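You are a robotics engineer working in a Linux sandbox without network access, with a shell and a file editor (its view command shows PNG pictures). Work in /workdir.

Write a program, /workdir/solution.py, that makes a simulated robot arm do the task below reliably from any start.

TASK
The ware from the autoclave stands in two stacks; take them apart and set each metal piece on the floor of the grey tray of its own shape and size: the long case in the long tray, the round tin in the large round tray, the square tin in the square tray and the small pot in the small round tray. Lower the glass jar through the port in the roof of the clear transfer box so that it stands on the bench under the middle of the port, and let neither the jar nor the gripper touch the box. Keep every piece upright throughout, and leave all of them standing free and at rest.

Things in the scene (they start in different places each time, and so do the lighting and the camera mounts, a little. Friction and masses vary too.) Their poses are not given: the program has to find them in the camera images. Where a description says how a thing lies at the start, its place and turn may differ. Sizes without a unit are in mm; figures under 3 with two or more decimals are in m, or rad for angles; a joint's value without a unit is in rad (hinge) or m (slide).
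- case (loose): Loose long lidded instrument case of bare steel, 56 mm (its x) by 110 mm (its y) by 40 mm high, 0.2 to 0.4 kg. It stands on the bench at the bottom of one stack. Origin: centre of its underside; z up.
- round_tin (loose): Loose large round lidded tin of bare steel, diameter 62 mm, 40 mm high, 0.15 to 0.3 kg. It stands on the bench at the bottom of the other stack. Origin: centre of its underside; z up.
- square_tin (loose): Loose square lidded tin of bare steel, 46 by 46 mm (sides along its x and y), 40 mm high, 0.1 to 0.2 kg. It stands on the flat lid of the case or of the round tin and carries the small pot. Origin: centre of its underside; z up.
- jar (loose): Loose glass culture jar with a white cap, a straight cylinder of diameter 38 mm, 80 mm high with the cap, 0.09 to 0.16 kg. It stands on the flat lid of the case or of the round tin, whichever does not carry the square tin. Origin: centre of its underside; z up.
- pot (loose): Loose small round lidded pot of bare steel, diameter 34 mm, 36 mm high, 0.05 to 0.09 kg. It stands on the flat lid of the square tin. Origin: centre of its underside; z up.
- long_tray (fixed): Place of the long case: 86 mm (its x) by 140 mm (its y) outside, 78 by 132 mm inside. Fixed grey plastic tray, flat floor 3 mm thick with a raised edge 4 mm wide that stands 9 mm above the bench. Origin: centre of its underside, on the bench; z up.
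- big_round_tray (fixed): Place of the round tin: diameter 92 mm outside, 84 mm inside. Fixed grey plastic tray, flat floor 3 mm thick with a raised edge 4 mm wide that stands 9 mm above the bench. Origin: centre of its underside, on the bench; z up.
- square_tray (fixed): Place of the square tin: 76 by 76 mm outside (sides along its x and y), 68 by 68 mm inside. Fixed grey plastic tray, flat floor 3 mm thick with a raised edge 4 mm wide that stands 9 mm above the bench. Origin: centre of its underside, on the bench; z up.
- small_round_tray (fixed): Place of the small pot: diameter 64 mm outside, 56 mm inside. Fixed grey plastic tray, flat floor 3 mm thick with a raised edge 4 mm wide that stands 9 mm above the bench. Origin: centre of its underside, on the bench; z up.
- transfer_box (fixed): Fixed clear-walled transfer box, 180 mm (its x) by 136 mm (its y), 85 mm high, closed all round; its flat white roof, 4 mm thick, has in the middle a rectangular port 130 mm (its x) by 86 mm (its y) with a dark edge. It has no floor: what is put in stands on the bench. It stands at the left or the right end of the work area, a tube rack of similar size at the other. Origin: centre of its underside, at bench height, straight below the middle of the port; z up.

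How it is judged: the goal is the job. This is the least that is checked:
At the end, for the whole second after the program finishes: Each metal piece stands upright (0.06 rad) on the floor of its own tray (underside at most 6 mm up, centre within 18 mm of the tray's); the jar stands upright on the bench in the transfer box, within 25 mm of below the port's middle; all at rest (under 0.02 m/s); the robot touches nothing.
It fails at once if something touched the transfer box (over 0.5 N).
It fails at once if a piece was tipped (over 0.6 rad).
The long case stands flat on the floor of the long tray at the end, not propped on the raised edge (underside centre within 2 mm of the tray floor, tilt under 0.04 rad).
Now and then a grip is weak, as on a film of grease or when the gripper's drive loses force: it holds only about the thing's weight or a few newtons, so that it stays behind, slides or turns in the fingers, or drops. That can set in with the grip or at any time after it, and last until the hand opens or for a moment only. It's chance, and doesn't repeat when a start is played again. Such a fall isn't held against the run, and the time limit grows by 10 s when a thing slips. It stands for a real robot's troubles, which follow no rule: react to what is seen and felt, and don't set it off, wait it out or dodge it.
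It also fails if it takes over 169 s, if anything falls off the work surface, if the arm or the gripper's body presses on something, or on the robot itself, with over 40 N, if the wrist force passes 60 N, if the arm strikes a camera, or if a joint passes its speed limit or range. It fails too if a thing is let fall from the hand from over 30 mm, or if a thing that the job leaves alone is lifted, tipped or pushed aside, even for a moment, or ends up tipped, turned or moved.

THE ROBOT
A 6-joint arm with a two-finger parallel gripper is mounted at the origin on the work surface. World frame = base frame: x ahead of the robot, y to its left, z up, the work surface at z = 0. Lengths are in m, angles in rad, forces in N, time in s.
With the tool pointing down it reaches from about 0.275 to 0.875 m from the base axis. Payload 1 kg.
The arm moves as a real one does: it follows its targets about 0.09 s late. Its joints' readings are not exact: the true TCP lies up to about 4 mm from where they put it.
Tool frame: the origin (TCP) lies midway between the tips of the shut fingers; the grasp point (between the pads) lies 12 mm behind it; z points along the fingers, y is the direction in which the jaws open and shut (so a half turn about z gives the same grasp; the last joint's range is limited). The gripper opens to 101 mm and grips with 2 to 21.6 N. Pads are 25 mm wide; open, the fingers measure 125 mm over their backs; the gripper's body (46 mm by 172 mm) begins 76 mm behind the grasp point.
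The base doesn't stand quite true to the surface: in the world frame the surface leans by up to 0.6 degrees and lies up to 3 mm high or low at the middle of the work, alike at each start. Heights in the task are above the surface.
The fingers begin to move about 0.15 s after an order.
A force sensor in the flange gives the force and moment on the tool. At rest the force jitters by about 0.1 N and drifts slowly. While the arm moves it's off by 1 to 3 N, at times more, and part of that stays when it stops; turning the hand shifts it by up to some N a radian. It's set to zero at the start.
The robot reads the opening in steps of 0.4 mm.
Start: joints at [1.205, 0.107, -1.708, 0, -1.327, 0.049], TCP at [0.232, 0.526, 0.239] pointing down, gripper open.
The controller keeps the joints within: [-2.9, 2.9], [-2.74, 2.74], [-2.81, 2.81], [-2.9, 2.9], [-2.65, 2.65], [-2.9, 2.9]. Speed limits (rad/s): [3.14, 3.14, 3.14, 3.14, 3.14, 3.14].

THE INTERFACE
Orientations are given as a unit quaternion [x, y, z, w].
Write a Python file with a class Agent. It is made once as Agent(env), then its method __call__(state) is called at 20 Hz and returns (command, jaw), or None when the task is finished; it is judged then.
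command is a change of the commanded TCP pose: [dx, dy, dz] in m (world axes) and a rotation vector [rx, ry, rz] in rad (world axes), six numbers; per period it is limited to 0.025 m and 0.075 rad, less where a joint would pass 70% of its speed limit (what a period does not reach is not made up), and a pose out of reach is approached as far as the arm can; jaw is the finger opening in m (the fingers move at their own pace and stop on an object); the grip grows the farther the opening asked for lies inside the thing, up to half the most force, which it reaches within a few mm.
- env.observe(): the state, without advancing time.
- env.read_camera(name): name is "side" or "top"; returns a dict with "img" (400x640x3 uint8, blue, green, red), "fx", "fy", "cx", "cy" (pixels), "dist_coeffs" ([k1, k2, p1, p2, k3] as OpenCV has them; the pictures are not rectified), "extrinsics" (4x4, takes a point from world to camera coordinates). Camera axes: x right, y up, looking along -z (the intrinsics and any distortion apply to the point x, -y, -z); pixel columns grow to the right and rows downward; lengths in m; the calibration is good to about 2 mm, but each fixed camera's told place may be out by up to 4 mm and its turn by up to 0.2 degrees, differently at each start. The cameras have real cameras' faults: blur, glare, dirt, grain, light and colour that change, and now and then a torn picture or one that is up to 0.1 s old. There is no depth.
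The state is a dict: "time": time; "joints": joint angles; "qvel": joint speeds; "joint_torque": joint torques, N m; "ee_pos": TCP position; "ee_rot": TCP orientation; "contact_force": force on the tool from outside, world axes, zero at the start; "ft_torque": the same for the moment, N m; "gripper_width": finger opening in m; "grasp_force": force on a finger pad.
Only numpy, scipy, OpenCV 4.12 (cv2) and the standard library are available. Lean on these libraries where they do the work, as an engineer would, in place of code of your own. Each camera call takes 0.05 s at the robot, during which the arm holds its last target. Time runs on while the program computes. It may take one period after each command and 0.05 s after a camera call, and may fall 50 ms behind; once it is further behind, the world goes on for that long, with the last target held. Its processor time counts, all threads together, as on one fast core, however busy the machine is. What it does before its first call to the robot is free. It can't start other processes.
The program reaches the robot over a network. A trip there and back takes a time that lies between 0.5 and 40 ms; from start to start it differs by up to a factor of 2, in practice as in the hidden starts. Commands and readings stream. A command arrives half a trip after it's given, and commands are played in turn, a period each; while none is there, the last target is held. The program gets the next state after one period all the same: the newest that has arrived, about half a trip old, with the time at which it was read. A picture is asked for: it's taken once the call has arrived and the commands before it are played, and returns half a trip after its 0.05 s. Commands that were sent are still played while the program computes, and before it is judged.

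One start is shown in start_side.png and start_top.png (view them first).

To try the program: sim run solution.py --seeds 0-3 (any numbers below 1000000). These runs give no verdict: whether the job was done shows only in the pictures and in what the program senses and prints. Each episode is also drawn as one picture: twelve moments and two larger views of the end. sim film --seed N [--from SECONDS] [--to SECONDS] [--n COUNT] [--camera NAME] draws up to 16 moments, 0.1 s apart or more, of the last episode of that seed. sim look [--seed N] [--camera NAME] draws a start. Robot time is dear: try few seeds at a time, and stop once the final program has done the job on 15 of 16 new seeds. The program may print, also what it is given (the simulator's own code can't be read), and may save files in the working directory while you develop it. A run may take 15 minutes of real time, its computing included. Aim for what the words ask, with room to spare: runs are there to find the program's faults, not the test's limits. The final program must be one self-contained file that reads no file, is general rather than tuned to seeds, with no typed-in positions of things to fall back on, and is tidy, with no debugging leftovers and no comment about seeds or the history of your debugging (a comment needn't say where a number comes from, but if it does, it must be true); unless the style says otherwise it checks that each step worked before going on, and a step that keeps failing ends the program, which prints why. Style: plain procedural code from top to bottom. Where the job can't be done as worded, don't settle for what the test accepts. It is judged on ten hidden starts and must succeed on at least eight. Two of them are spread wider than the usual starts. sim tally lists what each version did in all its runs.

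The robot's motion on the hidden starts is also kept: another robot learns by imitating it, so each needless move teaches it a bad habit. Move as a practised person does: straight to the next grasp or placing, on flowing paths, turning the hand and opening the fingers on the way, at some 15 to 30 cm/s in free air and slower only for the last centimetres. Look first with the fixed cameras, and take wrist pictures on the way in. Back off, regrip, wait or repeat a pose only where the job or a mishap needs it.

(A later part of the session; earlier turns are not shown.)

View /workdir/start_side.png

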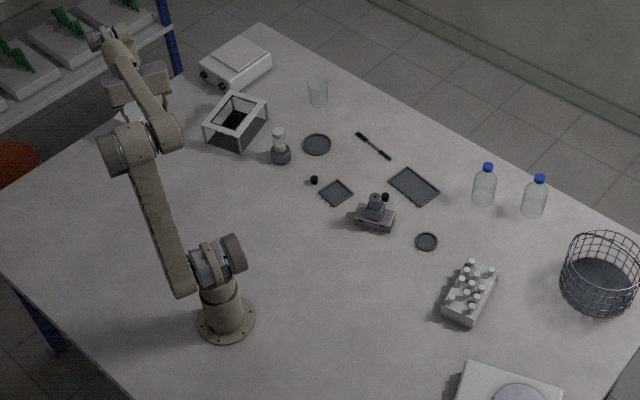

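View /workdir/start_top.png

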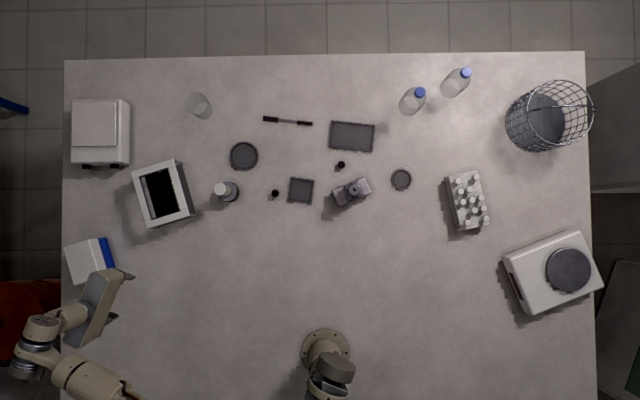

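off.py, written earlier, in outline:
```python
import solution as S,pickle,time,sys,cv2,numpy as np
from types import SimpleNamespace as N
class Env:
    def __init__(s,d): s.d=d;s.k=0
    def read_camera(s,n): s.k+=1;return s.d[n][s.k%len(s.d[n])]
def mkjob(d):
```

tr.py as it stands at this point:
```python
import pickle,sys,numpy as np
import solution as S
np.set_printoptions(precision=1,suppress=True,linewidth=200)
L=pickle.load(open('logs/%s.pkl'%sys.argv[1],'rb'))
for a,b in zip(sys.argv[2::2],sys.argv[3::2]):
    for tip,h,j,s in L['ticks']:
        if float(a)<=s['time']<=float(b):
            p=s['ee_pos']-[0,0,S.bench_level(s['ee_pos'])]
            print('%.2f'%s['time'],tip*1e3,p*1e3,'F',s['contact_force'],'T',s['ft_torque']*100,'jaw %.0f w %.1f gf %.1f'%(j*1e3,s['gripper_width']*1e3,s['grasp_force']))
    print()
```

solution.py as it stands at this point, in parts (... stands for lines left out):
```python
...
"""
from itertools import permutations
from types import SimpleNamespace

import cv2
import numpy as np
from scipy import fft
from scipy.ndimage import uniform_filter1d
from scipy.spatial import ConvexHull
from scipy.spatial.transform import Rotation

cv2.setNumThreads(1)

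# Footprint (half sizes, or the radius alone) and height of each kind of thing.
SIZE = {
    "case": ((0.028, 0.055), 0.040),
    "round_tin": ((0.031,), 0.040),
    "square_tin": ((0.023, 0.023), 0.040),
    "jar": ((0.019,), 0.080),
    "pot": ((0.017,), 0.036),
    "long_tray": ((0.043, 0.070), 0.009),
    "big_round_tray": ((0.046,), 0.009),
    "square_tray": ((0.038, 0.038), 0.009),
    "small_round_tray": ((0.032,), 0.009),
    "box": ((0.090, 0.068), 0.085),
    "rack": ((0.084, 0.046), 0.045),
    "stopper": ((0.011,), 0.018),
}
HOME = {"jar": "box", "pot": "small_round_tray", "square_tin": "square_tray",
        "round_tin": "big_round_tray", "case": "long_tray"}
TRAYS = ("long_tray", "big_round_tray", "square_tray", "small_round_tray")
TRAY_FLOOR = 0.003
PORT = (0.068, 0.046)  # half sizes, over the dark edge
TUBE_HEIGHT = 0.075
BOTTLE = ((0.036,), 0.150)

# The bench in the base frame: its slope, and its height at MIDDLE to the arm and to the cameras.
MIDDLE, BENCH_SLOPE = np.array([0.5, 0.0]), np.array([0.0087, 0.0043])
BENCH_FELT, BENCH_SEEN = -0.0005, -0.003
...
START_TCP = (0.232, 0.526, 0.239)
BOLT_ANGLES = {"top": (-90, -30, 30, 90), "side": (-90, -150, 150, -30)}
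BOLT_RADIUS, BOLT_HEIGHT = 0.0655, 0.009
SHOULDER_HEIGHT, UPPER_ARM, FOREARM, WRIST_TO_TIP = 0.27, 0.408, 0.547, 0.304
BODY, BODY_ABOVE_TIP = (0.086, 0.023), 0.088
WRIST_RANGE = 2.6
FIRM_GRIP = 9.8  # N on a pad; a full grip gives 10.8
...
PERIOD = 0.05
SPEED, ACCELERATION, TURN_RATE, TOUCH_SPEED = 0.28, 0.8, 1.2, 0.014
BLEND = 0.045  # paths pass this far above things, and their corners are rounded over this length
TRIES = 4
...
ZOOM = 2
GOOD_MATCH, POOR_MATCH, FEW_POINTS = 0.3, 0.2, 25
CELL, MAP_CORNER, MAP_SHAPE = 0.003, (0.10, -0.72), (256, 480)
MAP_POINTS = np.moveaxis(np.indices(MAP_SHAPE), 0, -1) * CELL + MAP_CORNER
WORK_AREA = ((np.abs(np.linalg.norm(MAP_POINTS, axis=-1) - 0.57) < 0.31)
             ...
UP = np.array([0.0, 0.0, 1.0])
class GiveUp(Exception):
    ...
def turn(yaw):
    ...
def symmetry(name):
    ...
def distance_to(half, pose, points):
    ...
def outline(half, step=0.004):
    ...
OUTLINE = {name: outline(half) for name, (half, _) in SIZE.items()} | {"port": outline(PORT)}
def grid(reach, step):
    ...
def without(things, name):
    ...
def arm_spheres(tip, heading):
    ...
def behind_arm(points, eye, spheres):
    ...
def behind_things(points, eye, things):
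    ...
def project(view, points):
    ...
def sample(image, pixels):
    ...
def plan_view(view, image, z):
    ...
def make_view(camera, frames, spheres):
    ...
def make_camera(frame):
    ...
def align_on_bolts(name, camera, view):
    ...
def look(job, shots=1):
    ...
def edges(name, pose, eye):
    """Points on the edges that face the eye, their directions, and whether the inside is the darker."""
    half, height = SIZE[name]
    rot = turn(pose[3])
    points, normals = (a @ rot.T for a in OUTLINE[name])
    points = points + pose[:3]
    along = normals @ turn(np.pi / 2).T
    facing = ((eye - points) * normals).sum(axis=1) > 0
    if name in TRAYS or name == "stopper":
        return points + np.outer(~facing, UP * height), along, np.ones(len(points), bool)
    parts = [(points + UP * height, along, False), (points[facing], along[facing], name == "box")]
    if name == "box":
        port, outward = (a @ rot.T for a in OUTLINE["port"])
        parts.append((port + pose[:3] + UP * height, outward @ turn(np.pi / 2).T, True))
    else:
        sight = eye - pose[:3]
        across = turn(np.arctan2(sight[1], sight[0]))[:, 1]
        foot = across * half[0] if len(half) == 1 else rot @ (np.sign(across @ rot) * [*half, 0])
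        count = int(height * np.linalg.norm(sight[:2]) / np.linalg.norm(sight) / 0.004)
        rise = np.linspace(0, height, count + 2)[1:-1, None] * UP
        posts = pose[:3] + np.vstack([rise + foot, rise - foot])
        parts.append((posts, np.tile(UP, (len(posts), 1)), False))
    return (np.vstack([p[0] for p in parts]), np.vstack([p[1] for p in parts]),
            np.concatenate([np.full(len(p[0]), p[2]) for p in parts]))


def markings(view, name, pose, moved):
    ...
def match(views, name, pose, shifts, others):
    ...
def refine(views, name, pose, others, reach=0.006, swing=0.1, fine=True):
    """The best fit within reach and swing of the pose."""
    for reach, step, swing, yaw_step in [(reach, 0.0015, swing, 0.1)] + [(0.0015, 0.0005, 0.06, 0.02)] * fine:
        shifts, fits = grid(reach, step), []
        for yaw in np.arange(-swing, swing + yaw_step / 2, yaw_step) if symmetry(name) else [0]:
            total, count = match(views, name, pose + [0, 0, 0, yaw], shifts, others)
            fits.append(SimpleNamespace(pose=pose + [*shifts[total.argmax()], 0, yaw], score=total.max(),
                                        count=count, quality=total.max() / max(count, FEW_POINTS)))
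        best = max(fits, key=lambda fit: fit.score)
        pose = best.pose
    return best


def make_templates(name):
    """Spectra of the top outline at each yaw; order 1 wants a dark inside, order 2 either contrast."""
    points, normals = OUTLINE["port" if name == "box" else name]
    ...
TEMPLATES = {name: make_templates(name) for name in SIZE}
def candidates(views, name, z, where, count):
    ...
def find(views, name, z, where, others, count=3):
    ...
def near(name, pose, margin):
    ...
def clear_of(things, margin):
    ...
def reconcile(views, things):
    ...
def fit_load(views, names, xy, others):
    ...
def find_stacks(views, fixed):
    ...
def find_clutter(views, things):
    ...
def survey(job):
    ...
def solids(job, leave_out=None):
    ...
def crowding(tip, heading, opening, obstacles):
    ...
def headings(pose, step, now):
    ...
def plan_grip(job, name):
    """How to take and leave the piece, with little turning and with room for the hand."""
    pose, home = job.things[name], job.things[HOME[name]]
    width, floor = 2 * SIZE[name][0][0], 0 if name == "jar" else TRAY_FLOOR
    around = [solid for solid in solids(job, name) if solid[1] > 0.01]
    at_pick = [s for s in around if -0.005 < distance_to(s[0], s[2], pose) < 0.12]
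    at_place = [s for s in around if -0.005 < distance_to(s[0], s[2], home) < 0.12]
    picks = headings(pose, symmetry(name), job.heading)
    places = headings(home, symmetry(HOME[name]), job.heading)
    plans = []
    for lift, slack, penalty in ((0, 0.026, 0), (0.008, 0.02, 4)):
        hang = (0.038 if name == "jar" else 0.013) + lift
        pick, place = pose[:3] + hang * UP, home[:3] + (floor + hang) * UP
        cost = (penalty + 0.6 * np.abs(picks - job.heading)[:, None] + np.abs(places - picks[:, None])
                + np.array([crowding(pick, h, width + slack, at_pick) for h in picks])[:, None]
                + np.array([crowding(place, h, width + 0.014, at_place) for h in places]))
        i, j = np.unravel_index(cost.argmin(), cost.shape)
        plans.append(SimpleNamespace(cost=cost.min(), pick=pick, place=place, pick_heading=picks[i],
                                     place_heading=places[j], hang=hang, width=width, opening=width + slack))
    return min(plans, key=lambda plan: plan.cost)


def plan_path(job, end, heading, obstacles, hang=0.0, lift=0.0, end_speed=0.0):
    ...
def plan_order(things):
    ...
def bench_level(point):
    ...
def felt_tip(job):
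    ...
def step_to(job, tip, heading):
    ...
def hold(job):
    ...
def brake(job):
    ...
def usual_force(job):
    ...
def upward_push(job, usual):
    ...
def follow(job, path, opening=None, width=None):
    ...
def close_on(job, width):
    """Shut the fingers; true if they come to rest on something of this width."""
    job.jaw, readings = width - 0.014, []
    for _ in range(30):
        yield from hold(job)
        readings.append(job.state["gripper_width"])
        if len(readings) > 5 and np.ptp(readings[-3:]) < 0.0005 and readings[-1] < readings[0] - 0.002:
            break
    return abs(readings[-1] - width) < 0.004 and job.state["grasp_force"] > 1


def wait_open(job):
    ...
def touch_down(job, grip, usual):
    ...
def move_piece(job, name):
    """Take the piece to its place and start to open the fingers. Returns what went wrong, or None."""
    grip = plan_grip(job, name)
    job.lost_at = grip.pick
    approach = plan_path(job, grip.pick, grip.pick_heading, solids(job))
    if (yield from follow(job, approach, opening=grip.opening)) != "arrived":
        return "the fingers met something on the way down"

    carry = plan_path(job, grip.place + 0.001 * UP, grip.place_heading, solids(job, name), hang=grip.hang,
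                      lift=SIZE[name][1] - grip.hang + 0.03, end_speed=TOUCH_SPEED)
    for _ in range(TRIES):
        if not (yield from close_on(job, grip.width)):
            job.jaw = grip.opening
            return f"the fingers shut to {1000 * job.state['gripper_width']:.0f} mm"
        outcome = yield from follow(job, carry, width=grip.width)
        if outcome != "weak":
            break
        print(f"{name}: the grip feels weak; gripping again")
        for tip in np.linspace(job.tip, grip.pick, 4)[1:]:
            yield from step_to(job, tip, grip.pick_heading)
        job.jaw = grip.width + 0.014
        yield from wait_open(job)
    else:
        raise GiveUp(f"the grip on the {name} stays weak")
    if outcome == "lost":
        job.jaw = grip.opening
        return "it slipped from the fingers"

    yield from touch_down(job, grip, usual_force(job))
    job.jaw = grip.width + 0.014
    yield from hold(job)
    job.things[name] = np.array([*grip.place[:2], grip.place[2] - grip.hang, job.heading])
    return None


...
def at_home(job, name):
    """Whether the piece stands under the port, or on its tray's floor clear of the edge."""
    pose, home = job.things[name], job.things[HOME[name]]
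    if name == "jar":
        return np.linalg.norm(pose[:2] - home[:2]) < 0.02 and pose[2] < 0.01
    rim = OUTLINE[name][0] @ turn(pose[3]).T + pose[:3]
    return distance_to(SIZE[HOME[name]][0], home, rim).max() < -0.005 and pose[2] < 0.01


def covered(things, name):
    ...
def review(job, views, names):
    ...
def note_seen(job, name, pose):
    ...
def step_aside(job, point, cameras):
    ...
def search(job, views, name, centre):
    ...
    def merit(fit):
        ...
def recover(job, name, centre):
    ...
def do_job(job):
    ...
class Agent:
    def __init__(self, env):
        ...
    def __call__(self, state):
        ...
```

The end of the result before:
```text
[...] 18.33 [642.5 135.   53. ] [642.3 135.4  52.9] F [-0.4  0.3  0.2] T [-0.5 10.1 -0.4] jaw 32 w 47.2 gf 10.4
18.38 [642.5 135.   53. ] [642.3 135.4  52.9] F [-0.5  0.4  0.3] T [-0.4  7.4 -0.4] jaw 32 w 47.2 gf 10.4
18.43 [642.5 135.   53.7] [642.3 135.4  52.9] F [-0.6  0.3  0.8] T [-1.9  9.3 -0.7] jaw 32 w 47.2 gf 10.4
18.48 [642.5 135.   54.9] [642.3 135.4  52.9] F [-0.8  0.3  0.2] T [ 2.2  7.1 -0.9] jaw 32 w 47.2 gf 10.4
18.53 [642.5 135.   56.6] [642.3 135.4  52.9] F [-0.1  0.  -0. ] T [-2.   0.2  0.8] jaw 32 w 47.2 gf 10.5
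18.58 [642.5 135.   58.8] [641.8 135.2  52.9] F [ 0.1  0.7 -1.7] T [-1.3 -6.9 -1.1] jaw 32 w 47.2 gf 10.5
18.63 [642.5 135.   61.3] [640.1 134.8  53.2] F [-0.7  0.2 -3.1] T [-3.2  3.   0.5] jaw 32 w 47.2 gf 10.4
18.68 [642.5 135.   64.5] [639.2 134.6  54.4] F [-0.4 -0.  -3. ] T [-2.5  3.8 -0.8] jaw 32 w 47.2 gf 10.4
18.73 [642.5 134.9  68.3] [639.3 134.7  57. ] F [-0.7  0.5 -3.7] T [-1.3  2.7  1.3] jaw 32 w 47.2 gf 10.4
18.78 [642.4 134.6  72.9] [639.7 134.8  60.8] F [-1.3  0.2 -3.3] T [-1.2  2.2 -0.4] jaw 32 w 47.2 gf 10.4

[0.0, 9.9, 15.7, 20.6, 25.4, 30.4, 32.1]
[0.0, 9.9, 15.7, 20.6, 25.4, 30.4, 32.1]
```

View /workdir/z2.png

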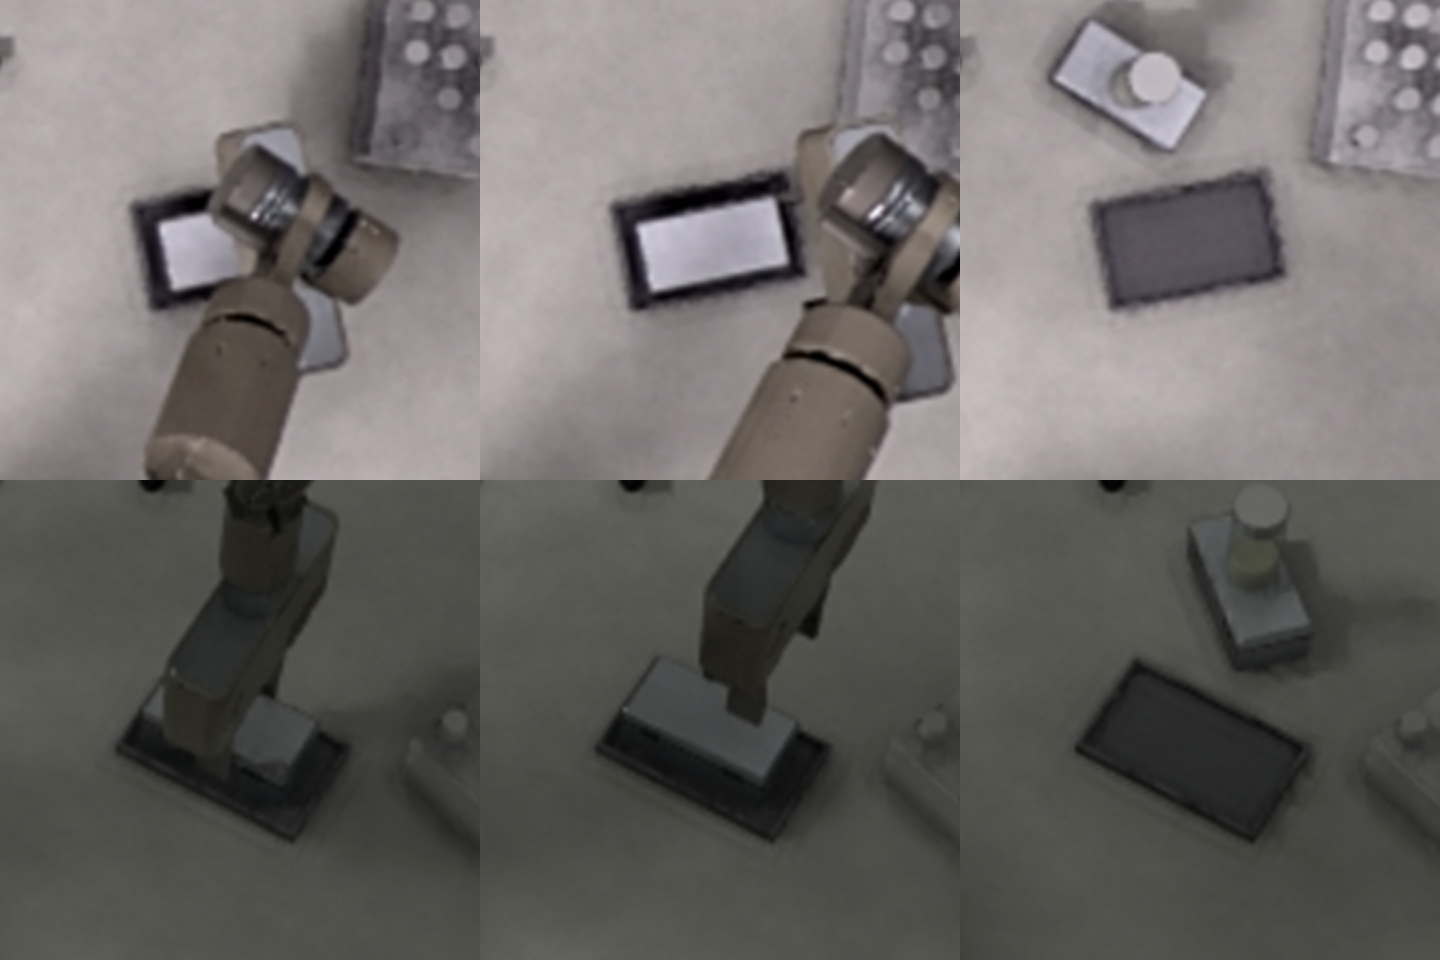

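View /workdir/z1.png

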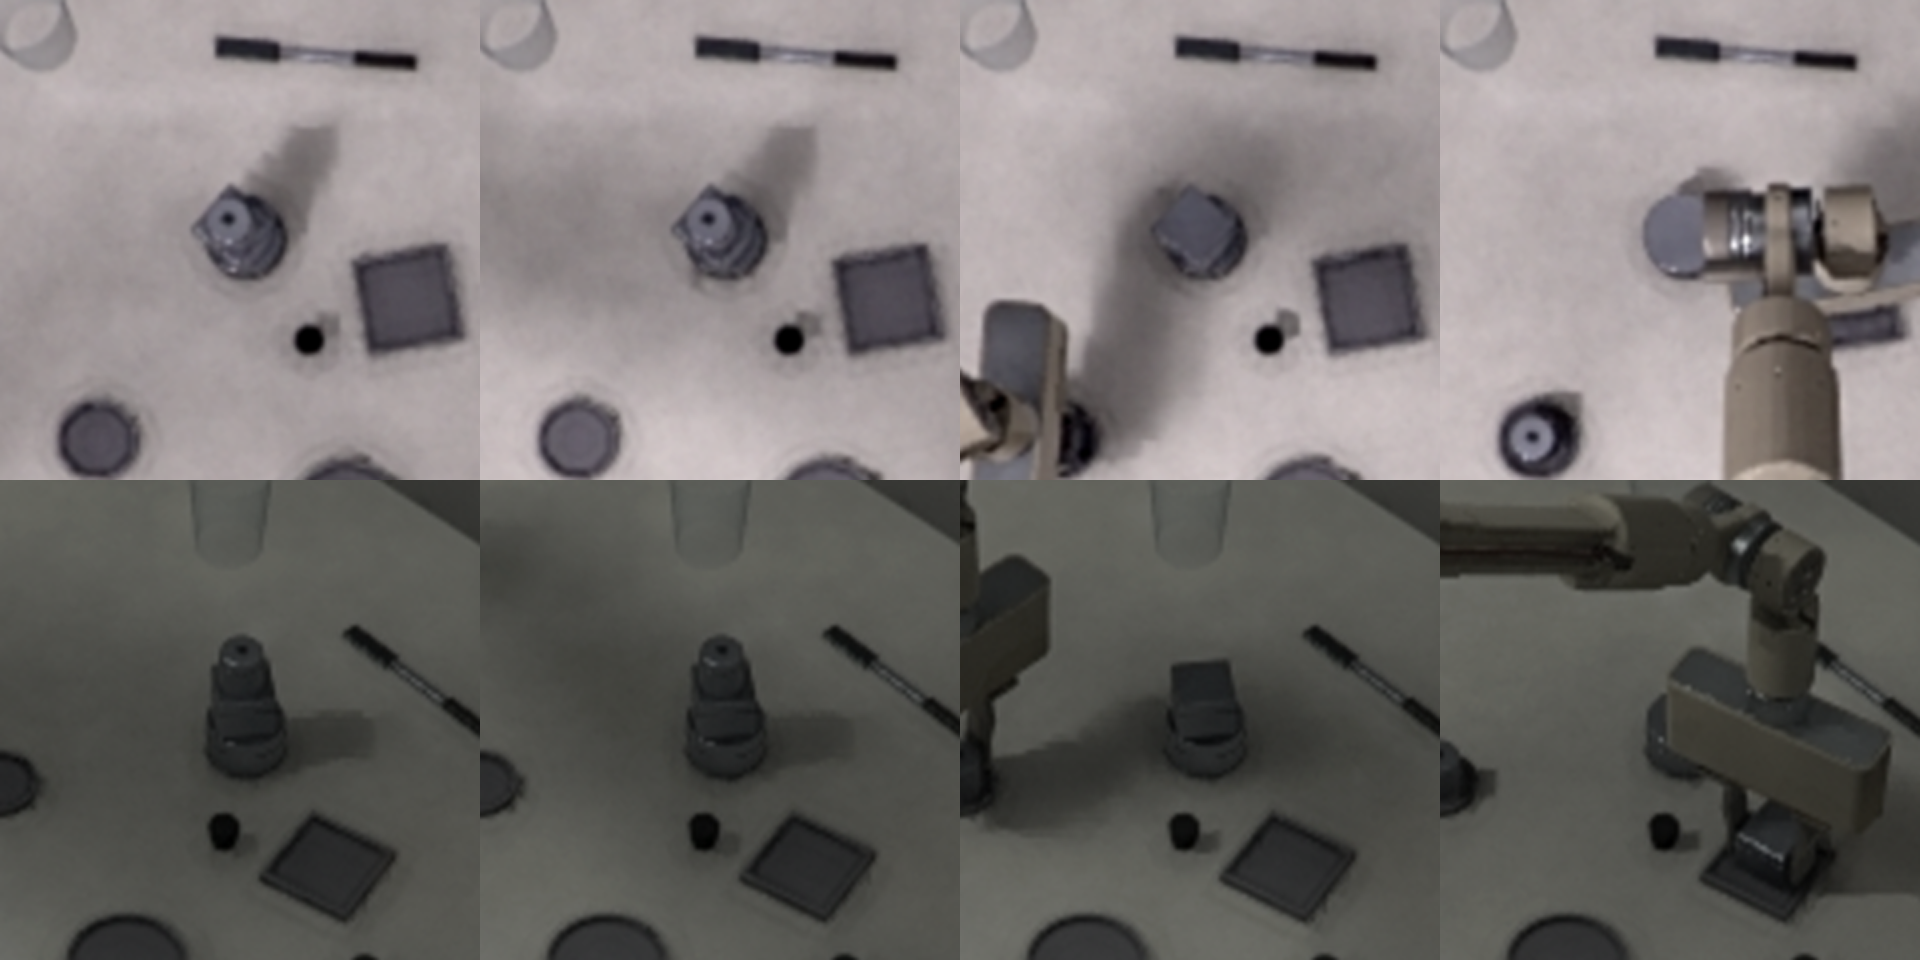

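```bash
cd /workdir; cat > resid.py <<'E'
from off import *
import glob
np.set_printoptions(precision=1)
rows=[]
for f in sorted(glob.glob('logs/*.pkl'))[int(sys.argv[1]):]:
    L=pickle.load(open(f,'rb'));j=mkjob(L['frames'][0][1]);S.survey(j);first=dict(j.things);V=[]
    for t,fr,tip,h,things in L['frames'][1:]:
        j.env=Env(fr);j.tip,j.heading=tip,h;V.append((S.look(j,len(fr['top'])),things,tip,h,t))
    T=L['ticks']
    for n in S.HOME:
        j.things=L['things']
        if not S.at_home(j,n):continue
        rel=[v for v in V if np.linalg.norm(v[2][:2]-first[S.HOME[n]][:2])<.008 and v[2][2]<.06]
        if not rel:continue
        _,_,tip,h,t0=rel[-1]
        g=[k for k in range(1,len(T)) if T[k][3]['time']<t0 and T[k][2]<T[k-1][2] and abs(T[k][2]-2*S.SIZE[n][0][0]+.014)<1e-4][-1]
        out=[]
        for c in (0,1):
            fits=[S.refine([v[0][c]],n,L['things'][n],S.without(v[1],n),.009) for v in V if v[4]>t0]
            b=max(fits,key=lambda f:f.score);out.append(((b.pose-np.r_[tip,0])[:2]@S.turn(h)[:2,:2]*1e3,b.quality,b.count))
        print(f[5:13],'%-10s'%n,'pick',T[g][0][:2]*1e3,'%.2f'%T[g][1],'place',tip[:2]*1e3,'%.2f'%h,' top[jaw,across]',out[0][0],'%.2f %d'%out[0][1:],' side',out[1][0],'%.2f %d'%out[1][1:])
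        rows.append((n,T[g][0][:2],T[g][1],tip[:2],h,out))
pickle.dump(rows,open('resid.pkl','wb'))
for n in S.HOME:
    for c in (0,1):
        a=np.array([r[5][c][0] for r in rows if r[0]==n and r[5][c][2]>20 and abs(r[4])<.7]);print(n,c,a.mean(0),a.std(0),len(a))
E
OMP_NUM_THREADS=1 python3 resid.py 0; sim film --seed 10 --from 29.9 --to 31.4 --n 4 --camera side
```

```text
17859742 jar        pick [ 500. -143.] 0.11 place [497.5 471. ] 0.19  top[jaw,across] [-0.4  0.6] 0.82 49  side [ 1.3 -1.3] 0.70 42
17859742 pot        pick [591.5  45. ] 0.19 place [362.5 319. ] 0.19  top[jaw,across] [-1.3  1.3] 0.88 42  side [0. 0.] 0.64 51
17859742 square_tin pick [595.5  49.5] -0.60 place [ 555.5 -290.5] -0.04  top[jaw,across] [-1.   0.5] 0.69 70  side [-4.1  1.8] 0.54 76
17859742 round_tin  pick [594.5  46.5] -0.17 place [439.  43.] -0.17  top[jaw,across] [-10.4 -13.5] 0.00 0  side [ 0.1 -0.5] 0.56 84
17859742 case       pick [ 504.5 -145.5] -0.67 place [592.  281.5] -0.17  top[jaw,across] [-0.8  1.9] 0.74 124  side [-1.6 -5.4] 0.68 31
17892423 jar        pick [456. 112.] -0.42 place [ 480.  -527.5] -0.30  top[jaw,across] [-0.9  2.9] 0.86 48  side [-0.7  4. ] 0.92 55
17892423 pot        pick [ 577.  -106.5] -0.30 place [655.5  66. ] -0.30  top[jaw,across] [-1.5 -2. ] 1.07 41  side [-3.6 -3.7] 0.67 51
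17892423 square_tin pick [ 565.5 -103.5] -0.17 place [670.5 -38. ] -0.11  top[jaw,across] [-1.2  1.9] 0.69 70  side [-4.9  3. ] 0.48 78
17892423 round_tin  pick [ 576.  -109.5] -0.11 place [ 483. -233.] -0.11  top[jaw,across] [-0.3  3. ] 0.71 74  side [-1.9  3.3] 0.56 82
17892423 case       pick [448. 117.] -0.11 place [374.5 289.5] -0.02  top[jaw,across] [-2.  1.] 0.78 79  side [-1.4 -4. ] 0.55 132
17997663 jar        pick [500.5 -64. ] 0.63 place [459.5 531.5] 0.65  top[jaw,across] [1.3 0.9] 0.85 53  side [-4.1 -1.3] 0.64 50
17997663 pot        pick [438.  301.5] 0.65 place [ 610.5 -142.5] 0.65  top[jaw,across] [0.6 0.8] 1.01 40  side [ 0.4 -0.3] 0.75 49
17997663 square_tin pick [439. 304.] -0.14 place [523.5  82.5] -0.15  top[jaw,across] [-2.  -0.3] 0.73 68  side [-2.2 -2.4] 0.39 18
17997663 round_tin  pick [498.5 -63.5] 0.65 place [659.5  35. ] 0.65  top[jaw,across] [ 0.2 -1.4] 0.77 75  side [ 0.9 -1.3] 0.52 83
17997663 case       pick [433.5 300.5] -1.59 place [ 329.5 -268. ] -3.07  top[jaw,across] [2.3 3.8] 0.76 118  side [-2.2  3.7] 0.54 107
17997845 jar        pick [585.5 -95.5] -0.15 place [ 443.5 -326. ] -0.13  top[jaw,across] [ 0.8 -1.9] 0.87 53  side [1.  0.1] 0.93 53
17997845 pot        pick [ 502.  -131.5] -0.13 place [493.  213.5] -0.13  top[jaw,across] [-0. -0.] 0.90 40  side [-0.8 -1.6] 0.83 51
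17997845 square_tin pick [ 503.5 -130. ] 0.38 place [539.  45.] -0.11  top[jaw,across] [0.5 0.1] 0.79 66  side [-0.9 -1.1] 0.50 78
17997845 round_tin  pick [585.  -94.5] 0.22 place [613.5 256. ] 0.22  top[jaw,across] [0.5 2.4] 0.72 42  side [0.1 0.5] 0.64 84
17997845 case       pick [ 495.5 -129.5] 0.56 place [ 634.  -260.5] 0.22  top[jaw,across] [ 1.  -2.3] 0.75 124  side [-4.2 -2.6] 0.57 130
17999536 jar        pick [445.5  17. ] 0.11 place [ 503.  -457.5] 0.11  top[jaw,across] [-1.8  1.7] 0.83 46  side [1.2 1.4] 0.94 58
17999536 pot        pick [632. 102.] 0.11 place [439.5 288.5] 0.11  top[jaw,across] [-0.1 -1. ] 0.98 42  side [-1.5  0.2] 0.59 51
17999536 square_tin pick [630.   99.5] -0.62 place [ 546.  -230.5] 0.06  top[jaw,across] [-1.1  6.6] 0.68 70  side [-3.7  5.7] 0.54 76
17999536 round_tin  pick [447.   16.5] 0.06 place [671.  -88.5] 0.06  top[jaw,across] [-2.   0.1] 0.73 75  side [-4.6 -0.7] 0.41 84
17999536 case       pick [630.5 104. ] 0.90 place [ 360. -218.] -0.06  top[jaw,across] [-1.8 -4.1] 0.78 104  side [-0.6 -6.5] 0.46 110
18031953 jar        pick [610. -61.] -0.41 place [ 421. -405.] -0.39  top[jaw,across] [-1.8  3. ] 0.84 47  side [0.7 0.8] 0.88 49
18031953 pot        pick [527.  114.5] -0.39 place [385.5 325.5] -0.39  top[jaw,across] [-1.8 -0.8] 0.91 42  side [ 1.7 -4.2] 0.57 51
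18031953 square_tin pick [528.  111.5] 0.04 place [ 530.5 -262. ] -0.22  top[jaw,across] [-0.9  1.8] 0.62 70  side [ 0.6 -0.4] 0.47 76
18031953 round_tin  pick [617. -62.] -0.22 place [658.5 283.5] -0.22  top[jaw,across] [-1.7 -1.4] 0.66 75  side [ -9.4 -14.9] 0.45 18
18031953 case       pick [531.5 112. ] -1.63 place [ 502.  -113.5] -2.97  top[jaw,across] [-10.3   2.3] 0.40 51  side [1.8 4.3] 0.56 132
18048236 jar        pick [ 488.5 -231.5] 0.11 place [387. 364.] 0.24  top[jaw,across] [-1.3  2.9] 0.81 52  side [1.7 0.6] 0.76 46
18048236 pot        pick [626.5 -28.5] 0.24 place [ 592.5 -228.5] 0.24  top[jaw,across] [ 1.5 -0.4] 1.04 41  side [2.2 0.5] 0.76 49
18048236 square_tin pick [625.5 -26. ] 0.06 place [533.  70.] -0.04  top[jaw,across] [-0.5 -1. ] 0.76 66  side [ 1.  -0.5] 0.36 78
18048236 round_tin  pick [622.  -28.5] -0.04 place [558.5 192. ] -0.04  top[jaw,across] [0.8 5. ] 0.74 38  side [-2.5 -0.6] 0.44 84
18048236 case       pick [ 492. -228.] 0.08 place [483.5 -72.5] 0.15  top[jaw,across] [-0.5 -3.5] 0.84 120  side [-3.6 -0.5] 0.44 132
18058909 jar        pick [615. 293.] -0.15 place [ 530.5 -342.5] 0.04  top[jaw,across] [ 1.4 -1.6] 0.86 53  side [-0.5  0.5] 0.91 50
18354793 jar        pick [615.  293.5] -0.15 place [ 530.5 -342.5] 0.04  top[jaw,across] [ 1.4 -2.1] 0.85 53  side [ 0. -0.] 0.86 50
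18354793 pot        pick [670.5 -92.5] 0.04 place [447.5 -61. ] 0.04  top[jaw,across] [ 0.9 -2. ] 1.16 37  side [-0.5 -0.5] 0.69 49
18354793 square_tin pick [672.5 -93. ] 0.36 place [676.   28.5] 0.24  top[jaw,across] [-0.1 -2.5] 0.70 70  side [-6.3  1.6] 0.36 78
18354793 round_tin  pick [671.  -91.5] 0.24 place [ 570. -131.] 0.24  top[jaw,across] [ 0.9 -0.7] 0.77 72  side [0.1 0.5] 0.41 83
18354793 case       pick [611.5 293. ] 0.45 place [432.  126.5] 0.02  top[jaw,across] [-1.1 -3.5] 0.87 42  side [-0.6 -7. ] 0.40 126
18363228 jar        pick [ 599. -120.] 0.11 place [489.5 380.5] 0.06  top[jaw,across] [-0.4  1. ] 0.80 53  side [1.6 1.4] 0.59 55
18363228 pot        pick [463.  -25.5] 0.06 place [612.  116.5] 0.06  top[jaw,across] [-1.3  2.6] 1.02 40  side [0.7 3. ] 0.57 49
18363228 square_tin pick [465.5 -25. ] -3.48 place [544.5 216.5] -3.06  top[jaw,across] [ 1.7 -4.1] 0.64 47  side [-1.7 -2.4] 0.52 78
18363228 round_tin  pick [461.5 -20.5] -3.06 place [657.5 265.5] -3.06  top[jaw,across] [1.1 1.4] 0.70 42  side [1.1 0.9] 0.46 84
18363228 case       pick [ 598. -121.] -1.92 place [ 601.5 -285. ] -3.18  top[jaw,across] [-0.2  4. ] 0.71 124  side [-3.4 -1.6] 0.56 130
18365532 jar        pick [571.5 219.5] 0.11 place [421.  479.5] 0.26  top[jaw,across] [-0.6  1.7] 0.75 50  side [-0.9 -1.3] 0.41 21
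18365532 pot        pick [ 563.  -209.5] 0.26 place [ 664.  -133.5] 0.26  top[jaw,across] [-1.1 -0.2] 0.94 43  side [-0.4 -1.4] 0.75 49
18365532 square_tin pick [ 565. -212.] 0.40 place [684.  100.5] 0.13  top[jaw,across] [-1.4  0.7] 0.68 70  side [-2.  -0.2] 0.54 78
18365532 round_tin  pick [ 567.5 -210.5] 0.15 place [403.5 222. ] 0.15  top[jaw,across] [0.8 1.9] 0.78 50  side [-1.1 -0.8] 0.53 84
18365532 case       pick [573.5 218. ] 0.48 place [470. -24.] 0.15  top[jaw,across] [-0.9  0.6] 0.79 107  side [-3.3  1.5] 0.50 132
18366859 jar        pick [ 523.  -226.5] -0.15 place [444.  502.5] -0.06  top[jaw,across] [-0.5  0.5] 0.84 48  side [-1.   0.4] 0.37 12
18366859 pot        pick [640.  142.5] -0.06 place [485.  250.5] -0.06  top[jaw,across] [-1.  -0.1] 0.95 41  side [ 0.1 -2. ] 0.75 49
18366859 square_tin pick [642.5 135. ] -0.59 place [601.5  10. ] -1.37  top[jaw,across] [2.3 6.2] 0.63 68  side [-0.7  6.8] 0.50 78
18366859 round_tin  pick [645.5 138. ] -1.37 place [429.  53.] -1.37  top[jaw,across] [-1.7 -0.7] 0.78 61  side [-0.9  0.7] 0.58 84
18366859 case       pick [ 520.5 -228. ] -0.54 place [ 403.5 -279.5] 0.22  top[jaw,across] [-1.5  9.1] 0.80 124  side [-3.8  8. ] 0.54 113
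18440636 jar        pick [ 543. -233.] -0.15 place [ 400.  -458.5] -0.07  top[jaw,across] [ 1.6 -1.9] 0.82 49  side [2.5 0.7] 0.84 59
18440636 pot        pick [456. -45.] -0.07 place [683.5 225. ] -0.07  top[jaw,across] [-1.1  1.4] 0.89 43  side [-1.6  1.9] 0.62 51
18440636 square_tin pick [452.5 -45.5] 0.22 place [588.5  60. ] 0.02  top[jaw,across] [0.6 3.5] 0.74 68  side [-0.4  2.5] 0.45 78
18440636 round_tin  pick [451.5 -45.5] 0.02 place [ 630.5 -113.5] 0.02  top[jaw,across] [0.  0.5] 0.72 74  side [0.  0.5] 0.50 84
18440636 case       pick [ 551. -229.] 0.24 place [547. 254.] 0.15  top[jaw,across] [-0.  3.] 0.71 77  side [-2.7 -4.6] 0.48 124
18451584 jar        pick [534.5 -73. ] 0.11 place [400.  496.5] 0.06  top[jaw,across] [-1.2 -3.4] 0.87 45  side [-1.5 -0.4] 0.57 46
18451584 pot        pick [ 632.5 -322. ] 0.06 place [520.5 132. ] 0.06  top[jaw,across] [-0.6 -2.5] 1.12 40  side [-1.  -0.4] 0.66 49
18451584 square_tin pick [ 635. -323.] -0.46 place [435.  38.] -0.15  top[jaw,across] [-1.3 -1.2] 0.82 44  side [1.1 2.7] 0.45 78
18451584 round_tin  pick [ 636. -319.] -0.67 place [ 502. -315.] -0.67  top[jaw,across] [-0.6 -2.4] 0.69 75  side [-0.2  1.1] 0.55 81
18451584 case       pick [537. -74.] -2.13 place [529.  279.5] -3.16  top[jaw,across] [ 0.6 -5. ] 0.76 74  side [-1. -1.] 0.41 125
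jar 0 [-0.2  0.3] [1.2 2. ] 14
jar 1 [0.2 0.4] [1.7 1.4] 13
pot 0 [-0.5 -0.2] [1.  1.4] 13
pot 1 [-0.3 -0.7] [1.4 1.9] 13
square_tin 0 [-0.8  0.9] [0.8 2.4] 11
square_tin 1 [-2.   1.5] [2.5 2. ] 10
round_tin 0 [-0.1  0.7] [1.  2.2] 10
round_tin 1 [-0.9  0.2] [1.6 1.3] 10
case 0 [-0.9  0.3] [0.9 4. ] 9
case 1 [-2.4 -2.3] [1.3 4.5] 9
picture: /workdir/pics/part_1_10.png
```

```bash
cd /workdir; cat > ov.py <<'E'
from off import *
ims=[]
for f in ['18366859','17999536','18354793','18451584','18048236','18363228']:
    L=pickle.load(open('logs/%s.pkl'%f,'rb'));j=mkjob(L['frames'][0][1]);S.survey(j);p=j.things['case'];r=[]
    for v in j.first_views:
        q=S.project(v,p[:3]+[0,0,.03]);im=np.exp(v.grey);im=cv2.getRectSubPix(im,(110,110),tuple(q));k=3
        im=cv2.cvtColor(cv2.resize(np.clip(im*210/np.percentile(im,95),0,255),None,fx=k,fy=k,interpolation=cv2.INTER_CUBIC).clip(0,255).astype(np.uint8),cv2.COLOR_GRAY2BGR)
        pts=S.edges('case',p,v.eye)[0]
        for u in (S.project(v,pts)-q+55)*k-.5: cv2.circle(im,(int(round(u[0])),int(round(u[1]))),1,(0,0,255),-1)
        r.append(im)
        sh=np.arange(-12,12.1,1.5)[:,None]*1e-3*S.turn(p[3])[:2,1]
        print(f,S.match([v],'case',p,sh,{})[0].round())
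    ims.append(np.vstack(r))
cv2.imwrite('z1.png',np.hstack(ims))
E
python3 ov.py
```

View /workdir/z1.png

```text
18366859 [54. 61. 69. 75. 74. 71. 73. 66. 76. 74. 66. 57. 52. 46. 43. 42. 41.]
18366859 [49. 50. 57. 63. 66. 67. 65. 68. 68. 64. 58. 53. 52. 51. 54. 55. 53.]
17999536 [35. 39. 49. 55. 54. 46. 47. 53. 58. 55. 48. 37. 35. 37. 38. 39. 39.]
17999536 [27. 33. 36. 41. 45. 54. 56. 54. 56. 51. 41. 35. 34. 32. 30. 30. 27.]
18354793 [39. 45. 55. 62. 64. 58. 59. 58. 63. 62. 53. 43. 38. 30. 28. 26. 26.]
18354793 [20. 22. 23. 27. 34. 38. 43. 48. 45. 38. 29. 24. 26. 26. 24. 21. 20.]
18451584 [26. 25. 25. 27. 34. 38. 47. 52. 52. 49. 45. 48. 45. 43. 41. 38. 36.]
18451584 [30. 33. 37. 40. 43. 45. 47. 58. 64. 63. 59. 53. 51. 49. 41. 34. 30.]
18048236 [37. 40. 45. 46. 46. 49. 53. 49. 57. 57. 57. 50. 55. 51. 45. 42. 40.]
18048236 [33. 31. 32. 35. 36. 38. 38. 43. 46. 44. 43. 43. 43. 38. 34. 27. 27.]
18363228 [49. 53. 58. 62. 64. 68. 66. 66. 73. 72. 66. 71. 69. 62. 55. 50. 48.]
18363228 [25. 26. 30. 32. 37. 45. 52. 59. 63. 57. 51. 45. 36. 36. 33. 32. 37.]
```

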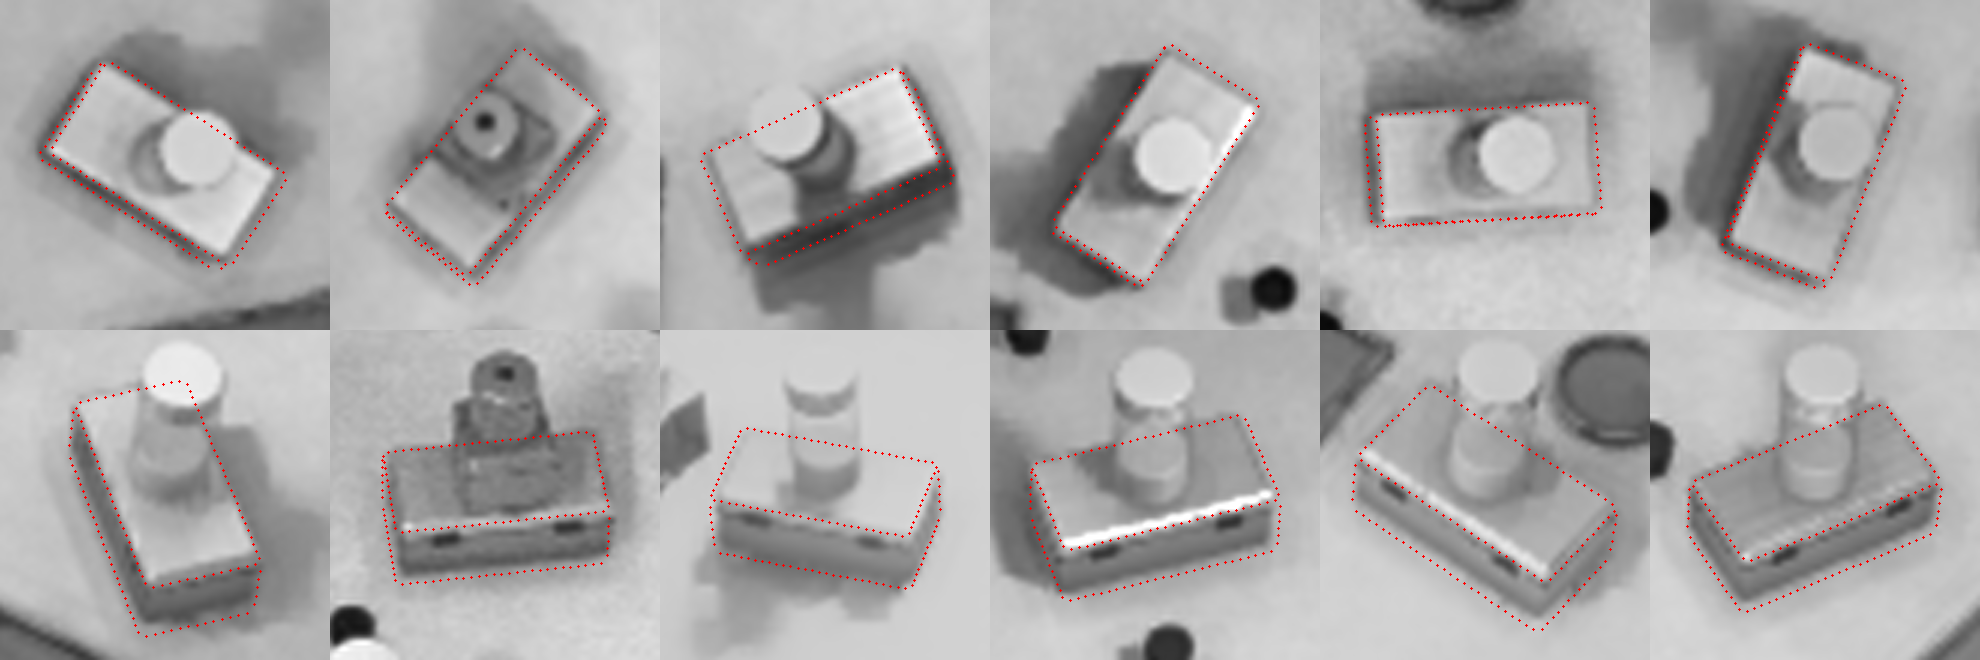

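```bash
cd /workdir; cat > tune.py <<'E'
from off import *
import glob,itertools
from scipy.ndimage import gaussian_filter
np.set_printoptions(precision=2)
items=[]
for f in sorted(glob.glob('logs/*.pkl')):
    L=pickle.load(open(f,'rb'));j=mkjob(L['frames'][0][1]);S.survey(j);first=dict(j.things);V=[]
    for t,fr,tip,h,things in L['frames'][1:]:
        j.env=Env(fr);j.tip,j.heading=tip,h;vs=S.look(j,len(fr['top']))
        for v in vs: v.things=things;v.grey=None
        V.append((vs,things,tip,h,t))
    T=L['ticks'];j.things=L['things']
    for n in S.HOME:
        if not S.at_home(j,n):continue
        rel=[v for v in V if np.linalg.norm(v[2][:2]-first[S.HOME[n]][:2])<.008 and v[2][2]<.06]
        G=[k for k in range(1,len(T)) if T[k][2]<T[k-1][2] and abs(T[k][2]-2*S.SIZE[n][0][0]+.014)<1e-4 and np.linalg.norm(T[k][0][:2]-first[n][:2])<.02]
        if not rel or len(G)!=1:continue
        _,_,tip,h,t0=rel[-1];g=T[G[0]]
        before=[v[0] for v in V if v[4]<g[3]['time']][-1:]
        after=sum([v[0] for v in V if v[4]>t0],[])
        after=sorted(after,key=lambda v:-S.refine([v],n,L['things'][n],{},.003,0,False).score)[:2]
        items.append((f[5:13],n,j.first_views+sum(before,[]),first[n],g[0],g[1],after,L['things'][n],tip,h))
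e0=S.edges
def mk(inset,drop,foot):
    def edges(name,pose,eye):
        p,a,d=e0(name,pose,eye)
        if name in S.HOME and name!='jar':
            p=p.copy();n=a@S.turn(-np.pi/2).T;top=p[:,2]>pose[2]+S.SIZE[name][1]-1e-6;low=p[:,2]<pose[2]+1e-6
            p[top]-=n[top]*inset+[0,0,drop];p[low]-=n[low]*foot
        return p,a,d
    return edges
def est(vs,n,p,sigs):
    sh=S.grid(.012,.001);M=[S.match(vs,n,p+[0,0,0,y],sh,{})[0].reshape(25,25) for y in ((-.04,0,.04) if S.symmetry(n) else (0,))];o=[]
    for sg in sigs:
        m=np.array([gaussian_filter(x,sg,mode='nearest') for x in M]).max(0);o.append(p[:2]+sh[m.argmax()])
    return np.array(o)
sigs=[0,1.5,2.5,3.5]
for inset,drop,foot in [(0,0,0),(.001,0,0),(.002,0,0),(.003,0,0),(.001,.001,0),(.001,0,.001),(.002,0,.001),(.002,0,.002),(.001,.001,.001),(.002,.001,.001)]:
    S.edges=mk(inset,drop,foot);E={n:[] for n in S.HOME};Q=[]
    for f,n,bv,p0,t0,h0,av,p1,t1,h1 in items:
        a=(est(bv,n,p0,sigs)-t0[:2])@S.turn(h0)[:2,:2];b=(est(av,n,p1,sigs)-t1[:2])@S.turn(h1)[:2,:2]
        E[n].append(np.c_[(a-b)[:,1],b[:,0]]*1e3)
        if n!='jar':Q.append(S.refine(bv,n,p0,{},.003,0).quality)
    print(inset,drop,foot,'q%.3f'%np.mean(Q),*['%s %s'%(n[:3],np.sqrt((np.array(e)**2).mean(0))[:,0].round(1)) for n,e in E.items()],'max case',np.abs(np.array(E['case'])).max(0)[:,0].round(1),'jaw',np.sqrt((np.concatenate(list(E.values()))**2).mean(0))[:,1])
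E
OMP_NUM_THREADS=1 python3 tune.py
```

```text
0 0 0 q0.516 jar [2.  1.7 1.5 4.7] pot [1.7 1.1 1.2 1.3] squ [3.  1.8 2.  2. ] rou [1.3 1.  1.5 1.7] cas [3.4 3.1 2.6 2.3] max case [8.4 8.2 5.  3.6] jaw [1.26 1.23 1.17 1.2 ]
0.001 0 0 q0.519 jar [2.  1.7 1.5 4.7] pot [1.3 1.3 1.2 1.3] squ [1.3 1.3 1.2 1.4] rou [1.7 1.3 1.2 1.5] cas [2.  2.2 2.6 2.7] max case [4.8 4.6 5.  3.8] jaw [1.29 1.24 1.17 1.19]
0.002 0 0 q0.513 jar [2.  1.7 1.5 4.7] pot [1.2 1.3 1.2 1.3] squ [1.6 1.4 1.1 1.5] rou [1.7 1.7 1.6 1.9] cas [2.6 2.5 2.5 2.9] max case [4.8 6.2 5.7 4.8] jaw [1.41 1.29 1.17 1.25]
0.003 0 0 q0.497 jar [2.  1.7 1.5 4.7] pot [1.4 1.3 1.1 1.2] squ [1.7 1.3 1.1 1.4] rou [2.2 2.2 2.4 2.1] cas [1.7 1.8 3.2 4.3] max case [ 2.9  2.9  8.  10.7] jaw [1.55 1.43 1.33 1.94]
0.001 0.001 0 q0.522 jar [2.  1.7 1.5 4.7] pot [1.3 1.5 1.2 1.3] squ [1.5 1.3 1.2 1.2] rou [1.5 1.2 1.4 1.8] cas [2.  2.  2.1 1.9] max case [4.8 4.6 3.6 2.7] jaw [1.19 1.16 1.13 1.09]
0.001 0 0.001 q0.523 jar [2.  1.7 1.5 4.7] pot [1.3 1.2 1.1 1.3] squ [1.2 1.4 1.4 1.5] rou [1.8 1.3 1.1 1.4] cas [2.8 2.4 2.2 2.2] max case [7.3 4.  3.8 3.8] jaw [1.28 1.24 1.08 1.16]
0.002 0 0.001 q0.515 jar [2.  1.7 1.5 4.7] pot [1.4 1.  1.  1.3] squ [1.5 1.5 1.2 1.3] rou [1.8 1.5 1.6 1.6] cas [2.  2.  1.8 2.4] max case [3.4 3.4 2.8 3.8] jaw [1.33 1.21 1.11 1.19]
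0.002 0 0.002 q0.513 jar [2.  1.7 1.5 4.7] pot [1.7 1.2 1.1 1.4] squ [1.7 1.8 1.1 1.3] rou [1.8 1.5 1.3 1.5] cas [2.2 2.  2.1 2.1] max case [3.4 3.3 3.8 3.8] jaw [1.2  1.25 1.16 1.1 ]
0.001 0.001 0.001 q0.525 jar [2.  1.7 1.5 4.7] pot [1.4 1.3 1.2 1.3] squ [1.3 1.5 1.4 1.3] rou [1.6 1.2 1.1 1.2] cas [2.5 1.9 2.2 2. ] max case [7.3 2.9 3.8 3.4] jaw [1.26 1.15 1.08 1.12]
0.002 0.001 0.001 q0.515 jar [2.  1.7 1.5 4.7] pot [1.4 1.2 1.  1.2] squ [1.4 1.4 1.3 1.3] rou [2.  1.7 1.6 1.6] cas [1.8 2.  1.8 2.2] max case [3.6 3.6 3.  3.4] jaw [1.36 1.13 1.08 1.16]
```

```bash
cd /workdir; python3 - <<'E'
s=open('solution.py').read()
def rep(a,b,n=1):
    global s
    assert s.count(a)==n,(s.count(a),a)
    s=s.replace(a,b)
rep("from scipy.ndimage import uniform_filter1d","from scipy.ndimage import gaussian_filter, uniform_filter1d")
rep("TRAY_FLOOR = 0.003\n","TRAY_FLOOR, TRAY_EDGE = 0.003, 0.004\nBEVEL = 0.0012  # the metal pieces' rounded edges show this far inside their nominal size\n")
rep("""    points = points + pose[:3]
    along =""","""    bevel = BEVEL if name in HOME and name != "jar" else 0
    points, height = points + pose[:3] - bevel * normals, height - bevel
    along =""")
rep('''    """The best fit within reach and swing of the pose."""''','''    """The best fit within reach and swing of the pose.

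    A fine fit takes the middle of the score's peak, because a rounded edge shows as two.
    """''')
rep("""        pose = best.pose
    return best
""","""        pose = best.pose
    if fine and best.count:
        shifts = grid(0.008, 0.0008)
        total = gaussian_filter(match(views, name, pose, shifts, others)[0].reshape(21, 21), 2.5, mode="nearest")
        best.pose = pose + [*shifts[total.argmax()], 0, 0]
    return best
""")
rep("rim).max() < -0.005 and","rim).max() < -TRAY_EDGE - 0.003 and")
rep("job.jaw = grip.width + 0.014","job.jaw = grip.width + LET_GO",2)
rep("crowding(place, h, width + 0.014, at_place)","crowding(place, h, width + LET_GO, at_place)")
rep("job.jaw, readings = width - 0.014, []","job.jaw, readings = width - SQUEEZE, []")
rep("TRIES = 4\n","SQUEEZE, LET_GO = 0.014, 0.016  # the opening asked for lies this far inside and outside a piece\nTRIES = 4\n")
open('solution.py','w').write(s)
E
cat > inject.py <<'E'

# ---- fault injection: drop chosen pieces part-way along the carry
_DROP = dict(DROPS)
_fo2 = follow
def follow(job, path, opening=None, width=None):
    key = round(width * 1e3) if width else None
    g = _fo2(job, path, opening, width)
    if key not in _DROP:
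        return (yield from g)
    k0 = int(_DROP.pop(key) * len(path)); k = 0; gone = False
    try:
        c = next(g)
        while True:
            k += 1
            st = yield (c[0], width + 0.004) if k >= k0 and not gone else c
            if k >= k0 and (gone or st['grasp_force'] < 0.5):
                if gone: st = dict(st, gripper_width=width - 0.008)
                else: _say('   INJECTED DROP', job.tip * 1e3)
                gone = True
            c = g.send(st)
    except StopIteration as e:
        return e.value
E
cat > inj.sh <<'E'
(cat solution.py hooks.py; echo "DROPS=$2"; cat inject.py) > devinj.py; sim run devinj.py --seeds $1
E
OMP_NUM_THREADS=1 python3 off.py 0 24 | cut -c1-170 | tail -4; bash inj.sh 13-15 "{38:.4,34:.4,46:.45,62:.4,56:.4}" | grep -v " see "
```

```text
20 0.92 0.08 {'box': 0.66, 'long_t': 0.79, 'big_ro': 0.82, 'square': 0.34, 'small_': 0.83, 'jar': 0.53, 'case': 0.56, 'pot': 0.69, 'round_': 0.55} 10
21 0.88 0.06 {'box': 0.57, 'long_t': 0.79, 'big_ro': 0.81, 'square': 0.51, 'small_': 0.77, 'jar': 0.48, 'case': 0.45, 'pot': 0.76, 'round_': 0.58} 7
22 0.88 0.06 {'box': 0.64, 'long_t': 0.73, 'big_ro': 0.77, 'square': 0.34, 'small_': 0.78, 'pot': 0.71, 'case': 0.56, 'jar': 0.55, 'round_': 0.5} 5
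23 0.89 0.06 {'box': 0.63, 'long_t': 0.8, 'big_ro': 0.77, 'square': 0.5, 'small_': 0.79, 'jar': 0.63, 'case': 0.5, 'pot': 0.82, 'round_': 0.59} 6
seed 13: ran (10.45 s, 0.61 s of it while the program computed)
  peaks (forces smoothed over 0.04 s; joint_speed as a share of its limit): {'wrist_N': 2.07, 'joint_speed': 0.18}
  printed:
    5.17 grip 38: w 37.9 gf 10.8 [660.7 -64.3  78. ] -0.42 [ 0.1  0.3 -0.1]
    6.22    INJECTED DROP [ 631.7 -188.7  165.9]
    6.52    FOLLOW lost [ 624.6 -219.3  168. ] tick 27 of 48 min gf 0.0
    jar: it slipped from the fingers; looking for it again
    8.07    search jar [ 632.5 -187.7   40. ] none
    8.65    search jar [ 632.5 -187.7   40. ] none
    giving up: the jar is not to be found standing upright
    logs/18776327.pkl
seed 14: ran (11.5 s, 0.53 s of it while the program computed)
  peaks (forces smoothed over 0.04 s; joint_speed as a share of its limit): {'wrist_N': 2.48, 'joint_speed': 0.28}
  printed:
    5.51 grip 38: w 37.9 gf 10.8 [ 596.8 -233.8   78. ] 0.11 [-0.2  0.2 -0.1]
    7.11    INJECTED DROP [517.4  34.  186.1]
    7.41    FOLLOW lost [508.5  63.9 190.1] tick 38 of 77 min gf 0.0
    jar: it slipped from the fingers; looking for it again
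    9.11    search jar [519.7  33.5  40. ] none
    9.70    search jar [519.7  33.5  40. ] none
    giving up: the jar is not to be found standing upright
    logs/18776241.pkl
seed 15: ran (18.24 s, 1.07 s of it while the program computed)
  peaks (forces smoothed over 0.04 s; joint_speed as a share of its limit): {'wrist_N': 2.4, 'joint_speed': 0.51}
  printed:
    3.45 grip 38: w 37.9 gf 10.8 [370.1 314.8  78. ] 0.37 [ 0.1  0.6 -0.1]
    4.40    INJECTED DROP [444.3 373.7 168. ]
    4.70    FOLLOW lost [468.8 393.2 168. ] tick 25 of 44 min gf 0.0
    jar: it slipped from the fingers; looking for it again
    6.10    search jar [442.6 374.1  40. ] [448.  330.3   0.    0. ] 0.23 120
    9.62 grip 38: w 24.0 gf 0.8 [448.  330.3  38. ] -0.86 [0.3 0.2 0.1]
    jar: the fingers shut to 24 mm; looking for it again
    11.47    search jar [448.  330.3   0. ] [447.2 324.7   0.    0. ] 0.25 120
    13.93 grip 38: w 24.0 gf 0.7 [447.2 324.7  38. ] -0.86 [0.2 0.3 0.1]
    jar: the fingers shut to 24 mm; looking for it again
    15.82    search jar [447.2 324.7   0. ] [447.4 325.7   0.    0. ] 0.18 120
    16.42    search jar [447.2 324.7   0. ] [447.4 325.7   0.    0. ] 0.19 120
    giving up: the jar is not to be found standing upright
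    logs/18794083.pkl
seed 13 drawn, picture: /workdir/pics/film_44_13.png
seed 14 drawn, picture: /workdir/pics/film_44_14.png
seed 15 drawn, picture: /workdir/pics/film_44_15.png
3 run
```

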